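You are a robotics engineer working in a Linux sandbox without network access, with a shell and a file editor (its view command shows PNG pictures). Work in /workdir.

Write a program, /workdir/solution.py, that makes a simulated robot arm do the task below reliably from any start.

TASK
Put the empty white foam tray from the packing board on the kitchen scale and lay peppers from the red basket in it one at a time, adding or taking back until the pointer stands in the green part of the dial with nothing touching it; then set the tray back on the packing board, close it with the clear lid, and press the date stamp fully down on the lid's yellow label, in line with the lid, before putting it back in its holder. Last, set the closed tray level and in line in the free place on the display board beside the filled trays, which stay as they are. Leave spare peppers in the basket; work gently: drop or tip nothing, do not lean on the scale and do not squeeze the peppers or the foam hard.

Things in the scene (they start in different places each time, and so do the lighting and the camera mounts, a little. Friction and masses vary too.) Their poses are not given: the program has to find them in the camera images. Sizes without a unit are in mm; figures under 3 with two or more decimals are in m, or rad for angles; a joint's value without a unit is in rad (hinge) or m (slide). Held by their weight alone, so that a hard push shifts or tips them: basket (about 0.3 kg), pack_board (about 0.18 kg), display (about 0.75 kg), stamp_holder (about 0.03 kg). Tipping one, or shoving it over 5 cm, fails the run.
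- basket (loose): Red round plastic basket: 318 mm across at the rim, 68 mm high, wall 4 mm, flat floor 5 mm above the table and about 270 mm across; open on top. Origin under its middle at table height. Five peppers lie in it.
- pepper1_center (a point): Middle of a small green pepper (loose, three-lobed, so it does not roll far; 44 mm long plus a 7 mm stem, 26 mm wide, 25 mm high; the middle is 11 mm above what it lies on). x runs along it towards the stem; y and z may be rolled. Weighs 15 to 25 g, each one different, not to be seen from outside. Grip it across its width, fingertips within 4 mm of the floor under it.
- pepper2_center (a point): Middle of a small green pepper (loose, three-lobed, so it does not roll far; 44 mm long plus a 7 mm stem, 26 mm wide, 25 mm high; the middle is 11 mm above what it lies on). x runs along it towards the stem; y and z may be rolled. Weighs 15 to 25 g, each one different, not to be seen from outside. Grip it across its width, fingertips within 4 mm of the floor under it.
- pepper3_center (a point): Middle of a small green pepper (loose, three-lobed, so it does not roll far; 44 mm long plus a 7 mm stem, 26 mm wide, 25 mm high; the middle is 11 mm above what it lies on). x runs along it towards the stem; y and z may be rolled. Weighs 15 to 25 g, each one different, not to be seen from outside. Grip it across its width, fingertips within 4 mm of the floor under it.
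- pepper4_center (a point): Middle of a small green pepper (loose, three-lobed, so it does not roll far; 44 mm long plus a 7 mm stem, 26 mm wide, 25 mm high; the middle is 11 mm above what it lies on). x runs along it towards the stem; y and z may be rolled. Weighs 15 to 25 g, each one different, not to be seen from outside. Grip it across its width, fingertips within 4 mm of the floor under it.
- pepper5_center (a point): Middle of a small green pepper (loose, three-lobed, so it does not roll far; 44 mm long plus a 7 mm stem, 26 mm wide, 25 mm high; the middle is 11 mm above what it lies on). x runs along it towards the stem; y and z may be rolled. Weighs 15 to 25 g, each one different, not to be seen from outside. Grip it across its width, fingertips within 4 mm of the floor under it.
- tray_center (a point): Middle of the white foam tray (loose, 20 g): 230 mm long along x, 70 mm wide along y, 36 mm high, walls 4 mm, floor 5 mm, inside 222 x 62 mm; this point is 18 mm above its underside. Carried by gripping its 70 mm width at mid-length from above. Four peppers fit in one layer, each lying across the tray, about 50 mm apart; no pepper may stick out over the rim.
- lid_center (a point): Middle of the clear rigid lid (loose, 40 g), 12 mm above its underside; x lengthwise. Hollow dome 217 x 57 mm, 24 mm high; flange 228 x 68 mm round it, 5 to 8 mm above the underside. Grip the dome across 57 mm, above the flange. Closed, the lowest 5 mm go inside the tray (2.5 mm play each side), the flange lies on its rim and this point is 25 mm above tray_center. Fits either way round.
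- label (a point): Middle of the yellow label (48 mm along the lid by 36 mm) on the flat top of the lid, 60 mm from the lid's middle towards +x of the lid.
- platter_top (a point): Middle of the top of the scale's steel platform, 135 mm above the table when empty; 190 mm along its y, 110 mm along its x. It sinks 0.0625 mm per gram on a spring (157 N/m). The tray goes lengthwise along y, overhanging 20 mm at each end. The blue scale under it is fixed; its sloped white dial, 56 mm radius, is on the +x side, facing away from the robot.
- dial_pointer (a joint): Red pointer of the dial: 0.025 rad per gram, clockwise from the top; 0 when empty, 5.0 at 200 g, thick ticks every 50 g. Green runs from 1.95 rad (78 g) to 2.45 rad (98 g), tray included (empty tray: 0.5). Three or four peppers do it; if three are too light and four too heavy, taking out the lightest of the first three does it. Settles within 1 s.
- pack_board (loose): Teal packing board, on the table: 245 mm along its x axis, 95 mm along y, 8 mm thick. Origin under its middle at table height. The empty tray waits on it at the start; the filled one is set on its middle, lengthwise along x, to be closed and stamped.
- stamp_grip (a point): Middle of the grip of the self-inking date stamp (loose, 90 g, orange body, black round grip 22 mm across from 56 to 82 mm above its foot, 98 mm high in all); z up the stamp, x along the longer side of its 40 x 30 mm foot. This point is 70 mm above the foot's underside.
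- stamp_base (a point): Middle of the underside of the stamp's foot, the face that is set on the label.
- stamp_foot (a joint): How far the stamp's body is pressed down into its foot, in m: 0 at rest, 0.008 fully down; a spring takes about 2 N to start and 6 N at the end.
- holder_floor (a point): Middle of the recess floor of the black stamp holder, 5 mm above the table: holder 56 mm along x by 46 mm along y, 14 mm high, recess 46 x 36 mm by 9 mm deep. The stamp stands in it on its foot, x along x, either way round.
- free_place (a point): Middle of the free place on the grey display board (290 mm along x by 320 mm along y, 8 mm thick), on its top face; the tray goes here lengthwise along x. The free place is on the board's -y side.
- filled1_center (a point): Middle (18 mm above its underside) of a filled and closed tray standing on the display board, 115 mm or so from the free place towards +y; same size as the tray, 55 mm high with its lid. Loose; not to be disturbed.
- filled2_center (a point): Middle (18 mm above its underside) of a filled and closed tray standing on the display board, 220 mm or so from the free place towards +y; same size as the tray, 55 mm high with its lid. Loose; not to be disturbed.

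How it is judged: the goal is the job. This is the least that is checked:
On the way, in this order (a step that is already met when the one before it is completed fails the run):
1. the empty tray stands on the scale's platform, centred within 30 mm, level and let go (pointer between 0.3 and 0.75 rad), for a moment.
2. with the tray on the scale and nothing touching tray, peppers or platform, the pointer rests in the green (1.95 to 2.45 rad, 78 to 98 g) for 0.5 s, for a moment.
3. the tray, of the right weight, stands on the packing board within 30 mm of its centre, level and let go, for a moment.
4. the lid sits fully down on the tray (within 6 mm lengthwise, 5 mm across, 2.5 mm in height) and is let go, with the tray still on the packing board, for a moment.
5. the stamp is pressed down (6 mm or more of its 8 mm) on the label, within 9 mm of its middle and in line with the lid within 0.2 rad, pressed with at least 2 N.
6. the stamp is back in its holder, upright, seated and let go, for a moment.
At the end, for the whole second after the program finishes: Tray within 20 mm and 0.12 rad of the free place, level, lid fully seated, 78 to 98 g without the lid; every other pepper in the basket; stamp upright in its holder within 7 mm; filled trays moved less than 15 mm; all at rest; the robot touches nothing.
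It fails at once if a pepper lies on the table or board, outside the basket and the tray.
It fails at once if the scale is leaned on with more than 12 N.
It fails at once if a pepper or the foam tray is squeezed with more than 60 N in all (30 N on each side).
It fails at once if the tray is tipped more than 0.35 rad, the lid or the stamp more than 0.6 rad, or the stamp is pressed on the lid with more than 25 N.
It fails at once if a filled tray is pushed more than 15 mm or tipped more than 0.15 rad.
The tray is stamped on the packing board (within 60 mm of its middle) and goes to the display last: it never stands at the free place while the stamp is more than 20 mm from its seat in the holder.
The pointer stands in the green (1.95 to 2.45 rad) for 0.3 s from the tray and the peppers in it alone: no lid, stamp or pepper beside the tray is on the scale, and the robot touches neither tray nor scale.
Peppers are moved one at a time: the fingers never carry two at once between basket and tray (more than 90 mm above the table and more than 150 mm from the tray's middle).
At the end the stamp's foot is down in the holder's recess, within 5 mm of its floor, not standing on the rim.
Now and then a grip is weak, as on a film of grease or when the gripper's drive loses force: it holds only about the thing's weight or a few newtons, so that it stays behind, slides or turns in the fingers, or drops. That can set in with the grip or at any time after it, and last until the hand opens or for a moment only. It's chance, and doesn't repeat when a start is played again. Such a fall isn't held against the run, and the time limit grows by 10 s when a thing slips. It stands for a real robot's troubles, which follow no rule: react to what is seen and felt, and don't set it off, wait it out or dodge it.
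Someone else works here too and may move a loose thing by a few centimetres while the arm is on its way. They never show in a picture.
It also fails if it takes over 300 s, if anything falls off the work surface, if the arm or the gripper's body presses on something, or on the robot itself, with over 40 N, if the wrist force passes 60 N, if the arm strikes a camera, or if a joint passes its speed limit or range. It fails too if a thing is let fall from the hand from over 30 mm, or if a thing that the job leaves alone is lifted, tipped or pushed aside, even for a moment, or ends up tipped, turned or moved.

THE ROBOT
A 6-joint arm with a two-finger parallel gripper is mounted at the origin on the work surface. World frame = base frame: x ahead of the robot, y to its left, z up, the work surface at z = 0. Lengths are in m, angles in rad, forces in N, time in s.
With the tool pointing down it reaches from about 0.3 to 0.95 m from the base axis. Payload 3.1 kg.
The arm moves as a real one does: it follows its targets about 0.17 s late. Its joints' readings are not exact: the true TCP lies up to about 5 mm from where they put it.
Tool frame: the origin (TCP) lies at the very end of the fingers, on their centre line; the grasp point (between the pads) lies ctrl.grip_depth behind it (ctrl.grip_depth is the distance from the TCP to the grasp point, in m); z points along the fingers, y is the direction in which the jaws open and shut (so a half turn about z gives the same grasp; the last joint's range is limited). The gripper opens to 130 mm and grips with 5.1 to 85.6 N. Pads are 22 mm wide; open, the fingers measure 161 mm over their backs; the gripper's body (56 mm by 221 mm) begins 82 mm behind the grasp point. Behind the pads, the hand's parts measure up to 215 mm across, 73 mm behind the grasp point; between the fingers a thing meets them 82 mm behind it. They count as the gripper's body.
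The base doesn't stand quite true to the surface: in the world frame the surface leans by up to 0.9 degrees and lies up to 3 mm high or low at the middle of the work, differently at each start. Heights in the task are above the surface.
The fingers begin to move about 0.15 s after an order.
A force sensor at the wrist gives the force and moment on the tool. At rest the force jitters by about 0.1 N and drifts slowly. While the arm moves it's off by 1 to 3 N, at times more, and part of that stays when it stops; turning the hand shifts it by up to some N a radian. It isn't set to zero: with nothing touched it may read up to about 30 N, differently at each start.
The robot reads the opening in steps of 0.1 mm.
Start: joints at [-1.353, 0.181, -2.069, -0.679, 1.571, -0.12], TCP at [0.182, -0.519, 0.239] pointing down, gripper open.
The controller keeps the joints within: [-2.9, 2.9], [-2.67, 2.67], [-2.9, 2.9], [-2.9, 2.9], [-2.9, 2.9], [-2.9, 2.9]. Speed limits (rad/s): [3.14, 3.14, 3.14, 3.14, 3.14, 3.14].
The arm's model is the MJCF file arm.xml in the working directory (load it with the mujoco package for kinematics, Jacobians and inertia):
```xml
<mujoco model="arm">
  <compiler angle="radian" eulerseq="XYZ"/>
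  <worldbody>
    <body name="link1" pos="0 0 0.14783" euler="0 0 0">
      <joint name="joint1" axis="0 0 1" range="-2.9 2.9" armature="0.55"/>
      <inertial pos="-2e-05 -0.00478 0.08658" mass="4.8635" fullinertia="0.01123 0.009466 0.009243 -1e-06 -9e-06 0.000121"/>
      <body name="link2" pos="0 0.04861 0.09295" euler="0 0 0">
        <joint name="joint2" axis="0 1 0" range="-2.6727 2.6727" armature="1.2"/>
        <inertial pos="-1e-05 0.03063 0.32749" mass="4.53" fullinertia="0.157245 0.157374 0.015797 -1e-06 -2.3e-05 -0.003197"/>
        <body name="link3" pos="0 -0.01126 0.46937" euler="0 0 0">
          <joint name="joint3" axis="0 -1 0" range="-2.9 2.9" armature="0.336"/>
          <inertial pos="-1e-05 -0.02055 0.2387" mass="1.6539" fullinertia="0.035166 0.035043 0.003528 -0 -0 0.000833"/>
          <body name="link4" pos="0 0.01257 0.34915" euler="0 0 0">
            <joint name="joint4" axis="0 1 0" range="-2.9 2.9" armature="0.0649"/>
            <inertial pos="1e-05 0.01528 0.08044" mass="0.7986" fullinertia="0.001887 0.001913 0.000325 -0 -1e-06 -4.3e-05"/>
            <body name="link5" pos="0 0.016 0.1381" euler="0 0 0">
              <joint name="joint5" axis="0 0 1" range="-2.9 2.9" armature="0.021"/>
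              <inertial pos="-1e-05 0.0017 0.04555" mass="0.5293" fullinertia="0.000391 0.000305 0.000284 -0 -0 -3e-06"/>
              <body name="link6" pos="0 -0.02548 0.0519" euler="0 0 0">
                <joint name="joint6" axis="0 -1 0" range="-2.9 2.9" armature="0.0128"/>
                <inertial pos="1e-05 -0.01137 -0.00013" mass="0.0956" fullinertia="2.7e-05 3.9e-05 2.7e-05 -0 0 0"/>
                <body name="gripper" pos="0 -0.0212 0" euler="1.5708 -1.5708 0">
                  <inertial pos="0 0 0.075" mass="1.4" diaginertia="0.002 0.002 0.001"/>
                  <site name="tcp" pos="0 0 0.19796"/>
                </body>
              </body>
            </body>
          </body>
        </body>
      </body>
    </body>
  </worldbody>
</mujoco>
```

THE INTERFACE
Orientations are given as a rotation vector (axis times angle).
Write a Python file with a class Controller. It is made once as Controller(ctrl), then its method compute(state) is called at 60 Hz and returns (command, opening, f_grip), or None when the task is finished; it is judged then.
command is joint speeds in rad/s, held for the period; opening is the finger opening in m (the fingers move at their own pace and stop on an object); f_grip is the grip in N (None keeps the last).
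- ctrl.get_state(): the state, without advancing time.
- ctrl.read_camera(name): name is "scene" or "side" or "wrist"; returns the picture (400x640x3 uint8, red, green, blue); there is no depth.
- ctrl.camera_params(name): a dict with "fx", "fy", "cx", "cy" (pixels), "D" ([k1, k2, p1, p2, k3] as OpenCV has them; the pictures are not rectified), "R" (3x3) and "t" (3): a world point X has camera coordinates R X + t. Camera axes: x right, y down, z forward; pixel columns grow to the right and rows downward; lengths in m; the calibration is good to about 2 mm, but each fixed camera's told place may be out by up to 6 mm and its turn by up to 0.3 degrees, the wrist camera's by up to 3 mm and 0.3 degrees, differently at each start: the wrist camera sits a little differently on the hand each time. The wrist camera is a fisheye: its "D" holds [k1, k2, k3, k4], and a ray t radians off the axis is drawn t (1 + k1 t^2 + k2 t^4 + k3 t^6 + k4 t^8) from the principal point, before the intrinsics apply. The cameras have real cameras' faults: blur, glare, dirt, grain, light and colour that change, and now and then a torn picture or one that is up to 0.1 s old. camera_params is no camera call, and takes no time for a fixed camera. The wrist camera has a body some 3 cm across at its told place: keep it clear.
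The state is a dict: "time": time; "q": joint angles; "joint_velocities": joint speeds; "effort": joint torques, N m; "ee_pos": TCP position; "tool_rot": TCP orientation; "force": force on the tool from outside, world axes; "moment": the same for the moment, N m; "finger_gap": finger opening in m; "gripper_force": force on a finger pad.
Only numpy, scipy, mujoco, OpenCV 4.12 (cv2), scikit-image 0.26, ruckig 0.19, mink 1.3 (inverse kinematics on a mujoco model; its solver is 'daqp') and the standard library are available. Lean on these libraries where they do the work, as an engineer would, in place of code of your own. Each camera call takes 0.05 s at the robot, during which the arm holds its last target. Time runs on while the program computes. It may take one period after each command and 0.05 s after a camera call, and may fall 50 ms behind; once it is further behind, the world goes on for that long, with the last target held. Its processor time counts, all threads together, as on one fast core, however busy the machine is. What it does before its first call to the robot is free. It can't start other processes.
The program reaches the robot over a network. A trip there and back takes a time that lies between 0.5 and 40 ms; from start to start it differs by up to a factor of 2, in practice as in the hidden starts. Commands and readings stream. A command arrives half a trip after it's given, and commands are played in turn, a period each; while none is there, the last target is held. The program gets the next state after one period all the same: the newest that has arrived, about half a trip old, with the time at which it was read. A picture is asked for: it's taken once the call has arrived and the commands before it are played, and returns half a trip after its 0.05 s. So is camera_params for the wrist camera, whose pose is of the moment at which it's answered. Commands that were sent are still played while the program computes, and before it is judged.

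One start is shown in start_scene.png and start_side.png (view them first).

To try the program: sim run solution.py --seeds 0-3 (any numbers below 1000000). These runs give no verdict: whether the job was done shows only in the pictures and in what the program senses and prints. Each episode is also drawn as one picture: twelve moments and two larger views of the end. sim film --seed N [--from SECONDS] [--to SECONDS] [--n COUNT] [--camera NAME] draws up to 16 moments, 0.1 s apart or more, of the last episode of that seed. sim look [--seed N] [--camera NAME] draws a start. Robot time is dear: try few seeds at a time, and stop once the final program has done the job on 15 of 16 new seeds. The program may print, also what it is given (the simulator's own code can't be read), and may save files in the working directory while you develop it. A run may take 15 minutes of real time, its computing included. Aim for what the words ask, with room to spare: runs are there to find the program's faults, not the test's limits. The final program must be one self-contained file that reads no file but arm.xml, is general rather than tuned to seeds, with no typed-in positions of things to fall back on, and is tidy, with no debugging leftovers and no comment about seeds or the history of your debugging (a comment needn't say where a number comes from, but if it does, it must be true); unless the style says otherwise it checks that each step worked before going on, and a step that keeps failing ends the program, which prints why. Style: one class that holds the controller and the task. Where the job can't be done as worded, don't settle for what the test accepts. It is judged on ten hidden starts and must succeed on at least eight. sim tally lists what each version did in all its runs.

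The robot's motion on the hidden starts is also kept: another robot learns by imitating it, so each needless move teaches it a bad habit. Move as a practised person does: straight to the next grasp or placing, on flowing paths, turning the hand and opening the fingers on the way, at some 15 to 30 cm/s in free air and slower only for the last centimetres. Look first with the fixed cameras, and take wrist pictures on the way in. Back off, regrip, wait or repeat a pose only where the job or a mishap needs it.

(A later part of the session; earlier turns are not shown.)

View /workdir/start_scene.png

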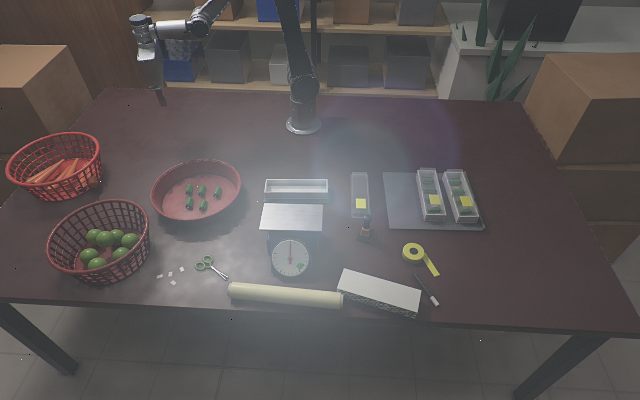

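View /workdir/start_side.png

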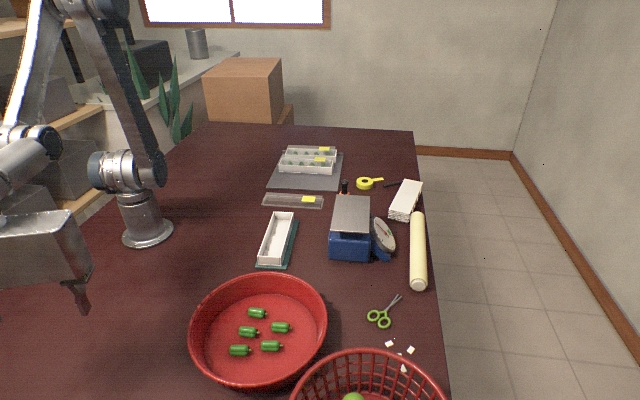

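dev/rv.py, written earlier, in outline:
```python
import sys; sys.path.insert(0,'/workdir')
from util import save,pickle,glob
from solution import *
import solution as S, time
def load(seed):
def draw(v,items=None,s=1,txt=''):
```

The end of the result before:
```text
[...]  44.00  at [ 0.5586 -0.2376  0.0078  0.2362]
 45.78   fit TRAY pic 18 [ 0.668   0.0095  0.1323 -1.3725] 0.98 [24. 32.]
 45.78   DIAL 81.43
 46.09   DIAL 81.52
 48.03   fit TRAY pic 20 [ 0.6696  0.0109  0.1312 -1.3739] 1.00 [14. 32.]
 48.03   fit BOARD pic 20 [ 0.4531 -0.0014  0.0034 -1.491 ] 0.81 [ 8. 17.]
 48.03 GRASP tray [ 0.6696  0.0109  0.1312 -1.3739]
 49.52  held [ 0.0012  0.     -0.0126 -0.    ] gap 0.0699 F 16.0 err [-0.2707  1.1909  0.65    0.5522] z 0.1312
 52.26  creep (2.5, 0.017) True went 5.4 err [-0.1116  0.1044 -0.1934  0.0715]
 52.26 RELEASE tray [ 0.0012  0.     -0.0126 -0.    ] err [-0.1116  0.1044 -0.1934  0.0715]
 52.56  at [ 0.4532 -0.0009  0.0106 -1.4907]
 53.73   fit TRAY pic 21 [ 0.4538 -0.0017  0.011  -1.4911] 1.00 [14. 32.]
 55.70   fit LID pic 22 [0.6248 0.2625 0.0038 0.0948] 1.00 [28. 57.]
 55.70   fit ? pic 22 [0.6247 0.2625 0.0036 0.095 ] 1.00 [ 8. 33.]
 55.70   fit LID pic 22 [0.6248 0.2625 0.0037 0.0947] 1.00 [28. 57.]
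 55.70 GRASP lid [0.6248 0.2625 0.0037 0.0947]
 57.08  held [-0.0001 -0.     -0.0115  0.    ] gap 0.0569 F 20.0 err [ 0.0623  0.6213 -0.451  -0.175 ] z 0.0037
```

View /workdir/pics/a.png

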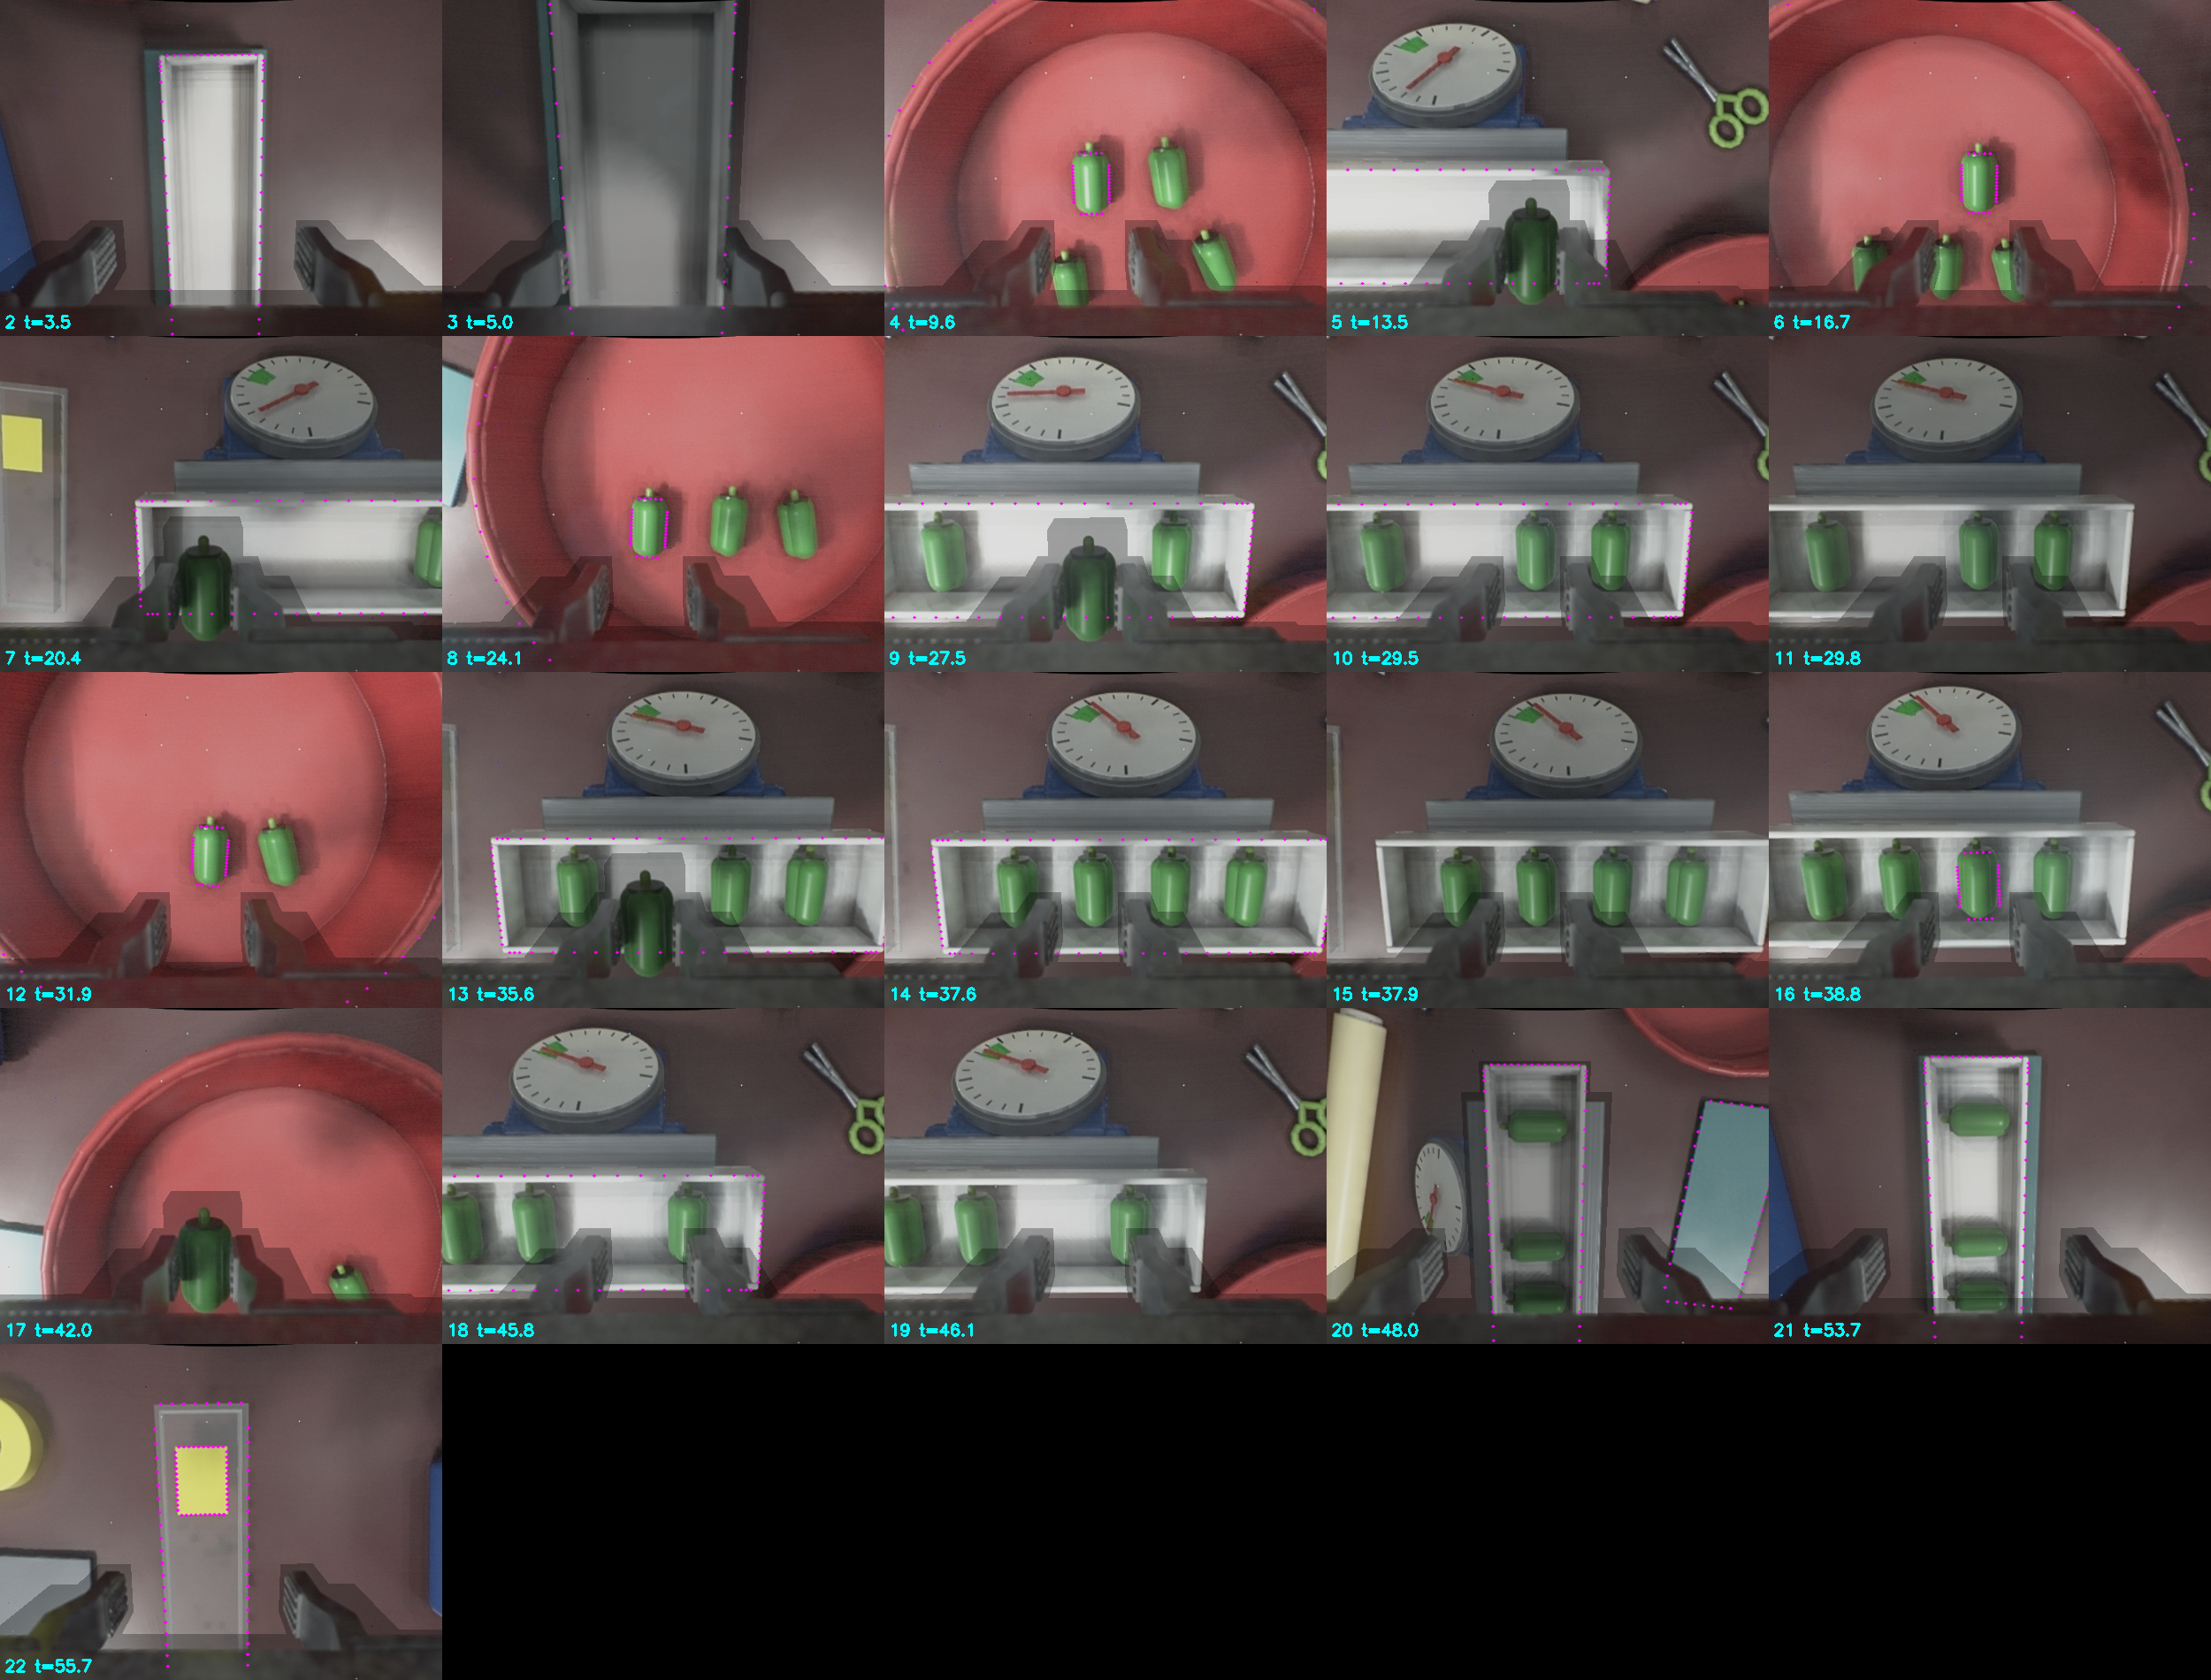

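```bash
cd /workdir/dev; python - <<'E'
from rv import *
np.set_printoptions(precision=1,suppress=True,linewidth=200)
pics,log=load(1)
for a,b,k in((56.6,57.9,2),(10.5,11.7,3),(51.5,52.6,3)):
  for l in [l for l in log if a<l['time']<b][::k]: print('%.2f'%l['time'],l['aim'][:3]*1e3,l['ee_pos']*1e3,l['force'],'%.1f %.1f'%(l['finger_gap']*1e3,l['gripper_force']))
  print()
E
cd ..; sim film --seed 1 --from 56.6 --to 58 --n 8 --camera wrist
```

```text
56.61 [624.8 262.5  16.5] [625.2 263.2  31.9] [ 2.8 -5.3 -4.9] 79.9 0.0
56.64 [624.8 262.5  15.9] [625.  263.2  27.7] [ 1.8 -4.8 -4.6] 79.9 0.0
56.67 [624.8 262.5  15.7] [624.8 263.1  24.1] [ 3.  -4.5 -5.3] 79.9 0.0
56.71 [624.8 262.5  15.7] [624.7 263.   21.2] [ 3.6 -4.2 -5.6] 79.9 0.0
56.74 [624.8 262.5  15.7] [624.6 263.1  19.1] [ 2.9 -4.  -4. ] 79.9 0.0
56.77 [624.8 262.5  15.7] [624.6 263.   17.6] [ 3.2 -4.6 -4.1] 79.9 0.0
56.81 [624.8 262.5  15.7] [624.6 263.1  16.6] [ 3.  -4.5 -3.9] 79.9 0.0
56.84 [624.8 262.5  15.7] [624.7 263.1  16. ] [ 2.7 -4.4 -3.8] 79.9 0.0
56.88 [624.8 262.5  15.7] [624.8 263.2  15.7] [ 2.8 -4.4 -3.4] 79.9 0.0
56.91 [624.8 262.5  15.7] [624.8 263.2  15.4] [ 2.9 -4.6 -3.5] 77.8 0.0
56.94 [624.8 262.5  15.7] [624.9 263.2  15.3] [ 2.7 -4.6 -3.4] 71.8 0.0
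56.98 [624.8 262.5  15.7] [624.8 263.3  15.2] [ 2.7 -4.6 -3.6] 63.6 0.0
57.01 [624.8 262.5  15.7] [624.8 263.1  15.2] [ 2.6 -4.4 -2.9] 56.9 20.0
57.04 [624.8 262.5  15.7] [624.9 263.1  15.2] [ 2.7 -4.5 -3.2] 56.9 20.0
57.08 [624.8 262.5  15.7] [624.9 263.1  15.2] [ 2.7 -4.4 -3.3] 56.9 20.0
57.11 [624.8 262.5  15.8] [624.8 263.1  15.2] [ 2.8 -4.4 -3.1] 56.9 20.0
57.14 [624.8 262.5  16.1] [624.8 263.1  15.2] [ 2.7 -4.4 -3. ] 56.9 20.0
57.17 [624.8 262.5  16.9] [624.8 263.1  15.1] [ 2.9 -4.3 -2.9] 56.9 20.0
57.21 [624.8 262.5  18.4] [624.8 263.1  15.2] [ 2.8 -4.2 -2.8] 56.9 20.0
57.24 [624.8 262.5  20.6] [624.8 263.1  15.1] [ 2.8 -4.3 -2.8] 56.9 20.0
57.27 [624.8 262.5  23.7] [624.8 263.1  15.1] [ 2.9 -4.3 -2.8] 56.9 20.0
57.31 [624.8 262.5  27.7] [624.7 263.1  15.2] [ 3.5 -4.2 -4.2] 56.9 8.4
57.34 [624.8 262.5  32.5] [624.2 263.1  15.5] [ 3.  -3.8 -5.2] 56.9 4.5
57.38 [624.8 262.5  38.3] [623.7 263.2  16.6] [ 2.8 -4.  -5.2] 56.9 3.9
57.41 [624.8 262.5  44.8] [623.4 263.1  18.7] [ 2.4 -4.9 -4.8] 56.9 3.8
57.44 [624.8 262.5  51.9] [623.1 262.9  21.5] [ 2.4 -4.3 -4.7] 56.9 3.7
57.48 [624.8 262.5  59.4] [622.8 262.6  25.3] [ 2.5 -4.4 -4.1] 56.6 3.5
57.51 [624.8 262.5  67.1] [622.4 262.3  29.8] [ 2.3 -4.8 -4.5] 39.8 0.0
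57.54 [624.8 262.4  74.1] [622.2 262.2  35. ] [ 3.  -4.2 -4.9] 21.0 0.0
57.58 [624.7 262.4  80. ] [622.2 262.2  41.1] [ 2.9 -4.3 -5.1] 10.4 0.0
57.61 [624.7 262.4  84.9] [622.4 262.2  47.7] [ 1.5 -4.2 -5. ] 5.1 0.0
57.64 [624.7 262.3  88.8] [622.7 262.2  54.7] [ 2.7 -3.8 -4.2] 2.6 0.0
57.67 [624.7 262.3  91.6] [623.  262.3  61.5] [ 3.4 -5.2 -3.5] 1.9 0.0
57.71 [624.7 262.3  93.4] [623.2 262.4  68. ] [ 4.  -3.7 -2. ] 6.4 0.0
57.74 [624.7 262.3  94.2] [623.4 262.5  73.8] [ 3.8 -2.8 -3.1] 13.6 0.0
57.77 [624.7 262.3  94.2] [623.5 262.5  78.8] [ 3.6 -3.8 -2.6] 22.3 0.0

10.51 [ 548.2 -258.1   12.6] [ 549.  -255.3   18.2] [ 3.3 -4.2 -5.2] 40.0 0.0
10.56 [ 548.2 -258.1   12.1] [ 548.6 -256.1   15.4] [ 2.3 -4.6 -5.5] 40.0 0.0
10.61 [ 548.2 -258.1   11.6] [ 548.6 -255.9   13.6] [ 3.4 -3.6 -4.9] 40.0 0.0
10.66 [ 548.2 -258.1   11.1] [ 549.  -255.3   12.5] [ 2.7 -3.4 -4.2] 40.0 0.0
10.71 [ 548.2 -258.1   10.6] [ 548.9 -255.6   11.7] [ 2.5 -3.9 -3.8] 40.0 0.0
10.76 [ 548.2 -258.1   10.1] [ 548.6 -256.1   11.1] [ 2.4 -3.5 -4.4] 40.0 0.0
10.81 [ 548.2 -258.1    9.6] [ 548.3 -256.5   10.5] [ 2.4 -3.5 -4.1] 40.0 0.0
10.86 [ 548.2 -258.1    9.1] [ 548.1 -256.8   10. ] [ 2.6 -3.3 -3.7] 40.0 0.0
10.91 [ 548.2 -258.1    8.6] [ 548.1 -256.8    9.5] [ 3.  -3.3 -3.8] 40.0 0.0
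10.96 [ 548.2 -258.1    8.1] [ 548.  -256.8    9. ] [ 2.7 -3.5 -3.6] 40.0 0.0
11.01 [ 548.2 -258.1    9.6] [ 548.2 -256.9    8.8] [ 1.  -2.9 -0.5] 40.0 1.5
11.06 [ 548.2 -258.1    9.7] [ 548.5 -257.     8.8] [ 0.1 -2.5  3.9] 40.0 3.9
11.11 [ 548.2 -258.1   10.1] [ 548.6 -257.1    8.8] [ 1.1 -2.8  2.7] 40.0 3.3
11.16 [ 548.2 -258.1   10.6] [ 548.6 -257.1    8.8] [ 1.2 -2.9  2.5] 40.0 3.4
11.21 [ 548.2 -258.1   10.8] [ 548.6 -257.1    8.8] [ 1.2 -2.9  2.6] 40.0 3.3
11.26 [ 548.2 -258.1   10.8] [ 548.5 -257.1    8.8] [ 1.6 -3.   1.6] 40.0 2.9
11.31 [ 548.2 -258.1   10.8] [ 548.6 -257.     8.9] [ 2.4 -3.4 -0.8] 40.0 1.7
11.36 [ 548.2 -258.1   10.8] [ 548.5 -257.     8.8] [ 4.1 -4.1 -2.2] 40.0 0.9
11.41 [ 548.2 -258.1   10.8] [ 548.2 -257.     8.9] [ 3.8 -4.2 -3.2] 40.0 0.6
11.46 [ 548.2 -258.1   10.8] [ 548.  -256.6    8.9] [ 3.4 -4.1 -3.7] 35.2 0.0
11.51 [ 548.2 -258.1   10.8] [ 547.6 -256.8    8.9] [ 3.2 -4.3 -4.7] 24.9 10.5
11.56 [ 548.2 -258.1   10.8] [ 547.3 -257.2    9.1] [ 2.6 -3.9 -4.2] 24.7 10.0
11.61 [ 548.2 -258.1   10.8] [ 547.3 -257.3    9.4] [ 2.4 -3.7 -4.3] 24.7 10.0
11.66 [ 548.2 -258.1   11.3] [ 547.3 -257.4    9.7] [ 2.5 -4.  -4.3] 24.7 10.0

51.51 [453.   -0.2  29.4] [454.1  -1.8  42.4] [  1.5 -11.5  -5.2] 69.9 16.0
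51.56 [453.   -0.2  28.9] [454.   -1.8  38. ] [  0.4 -10.5  -5.5] 69.9 16.0
51.61 [453.   -0.2  28.4] [454.   -2.1  34.9] [  0.8 -10.2  -4.8] 69.9 16.0
51.66 [453.   -0.2  27.9] [453.8  -2.8  33. ] [  0.5 -10.3  -4.8] 69.9 16.0
51.71 [453.   -0.2  27.4] [453.6  -2.7  31.5] [ 0.7 -9.6 -4.7] 69.9 16.0
51.76 [453.   -0.2  26.9] [453.5  -2.6  30.4] [ 0.8 -9.6 -4.2] 69.9 16.0
51.81 [453.   -0.2  26.4] [453.4  -2.4  29.5] [ 0.8 -9.8 -4.6] 69.9 16.0
51.86 [453.   -0.2  25.9] [453.2  -2.2  28.6] [  0.7 -10.6  -4. ] 69.9 16.0
51.91 [453.   -0.2  25.4] [453.1  -1.9  27.9] [  0.5 -10.3  -4.4] 69.9 16.0
51.96 [453.   -0.2  24.9] [453.   -1.6  27.1] [ 0.1 -9.8 -4.5] 69.9 16.0
52.01 [453.   -0.2  24.4] [452.9  -1.2  26.5] [  0.4 -10.5  -4.4] 69.9 16.0
52.06 [453.   -0.2  23.9] [452.8  -0.8  25.8] [  0.3 -10.2  -4.8] 69.9 16.0
52.11 [453.   -0.2  23.4] [452.7  -0.5  25.2] [  0.5 -10.4  -4.7] 69.9 16.0
52.16 [453.   -0.2  22.9] [452.7  -0.3  24.5] [  0.8 -10.2  -4.6] 69.9 16.0
52.21 [453.   -0.2  22.4] [452.7  -0.1  24. ] [  0.6 -10.3  -4.6] 69.9 16.0
52.26 [453.   -0.2  23.9] [452.9  -0.1  23.7] [ -0.1 -10.3  -1.4] 69.9 16.0
52.31 [453.   -0.2  23.9] [453.3  -0.1  23.6] [ -1.9 -10.2   7.2] 69.9 16.0
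52.36 [453.   -0.2  23.9] [453.4  -0.1  23.7] [ -0.8 -10.7   5.1] 69.9 16.0
52.41 [453.   -0.2  23.9] [453.4  -0.1  23.6] [ -1.  -10.8   5.2] 69.9 16.0
52.46 [453.   -0.2  23.9] [453.4  -0.1  23.7] [ -1.  -10.9   5.1] 69.9 16.0
52.51 [453.   -0.2  23.9] [453.4  -0.1  23.6] [ -1.1 -10.9   5.2] 69.9 16.0
52.56 [453.   -0.2  23.9] [453.1   0.3  23.3] [  0.2 -10.2  -4.6] 74.8 0.0

picture: /workdir/pics/part_0_1.png
```

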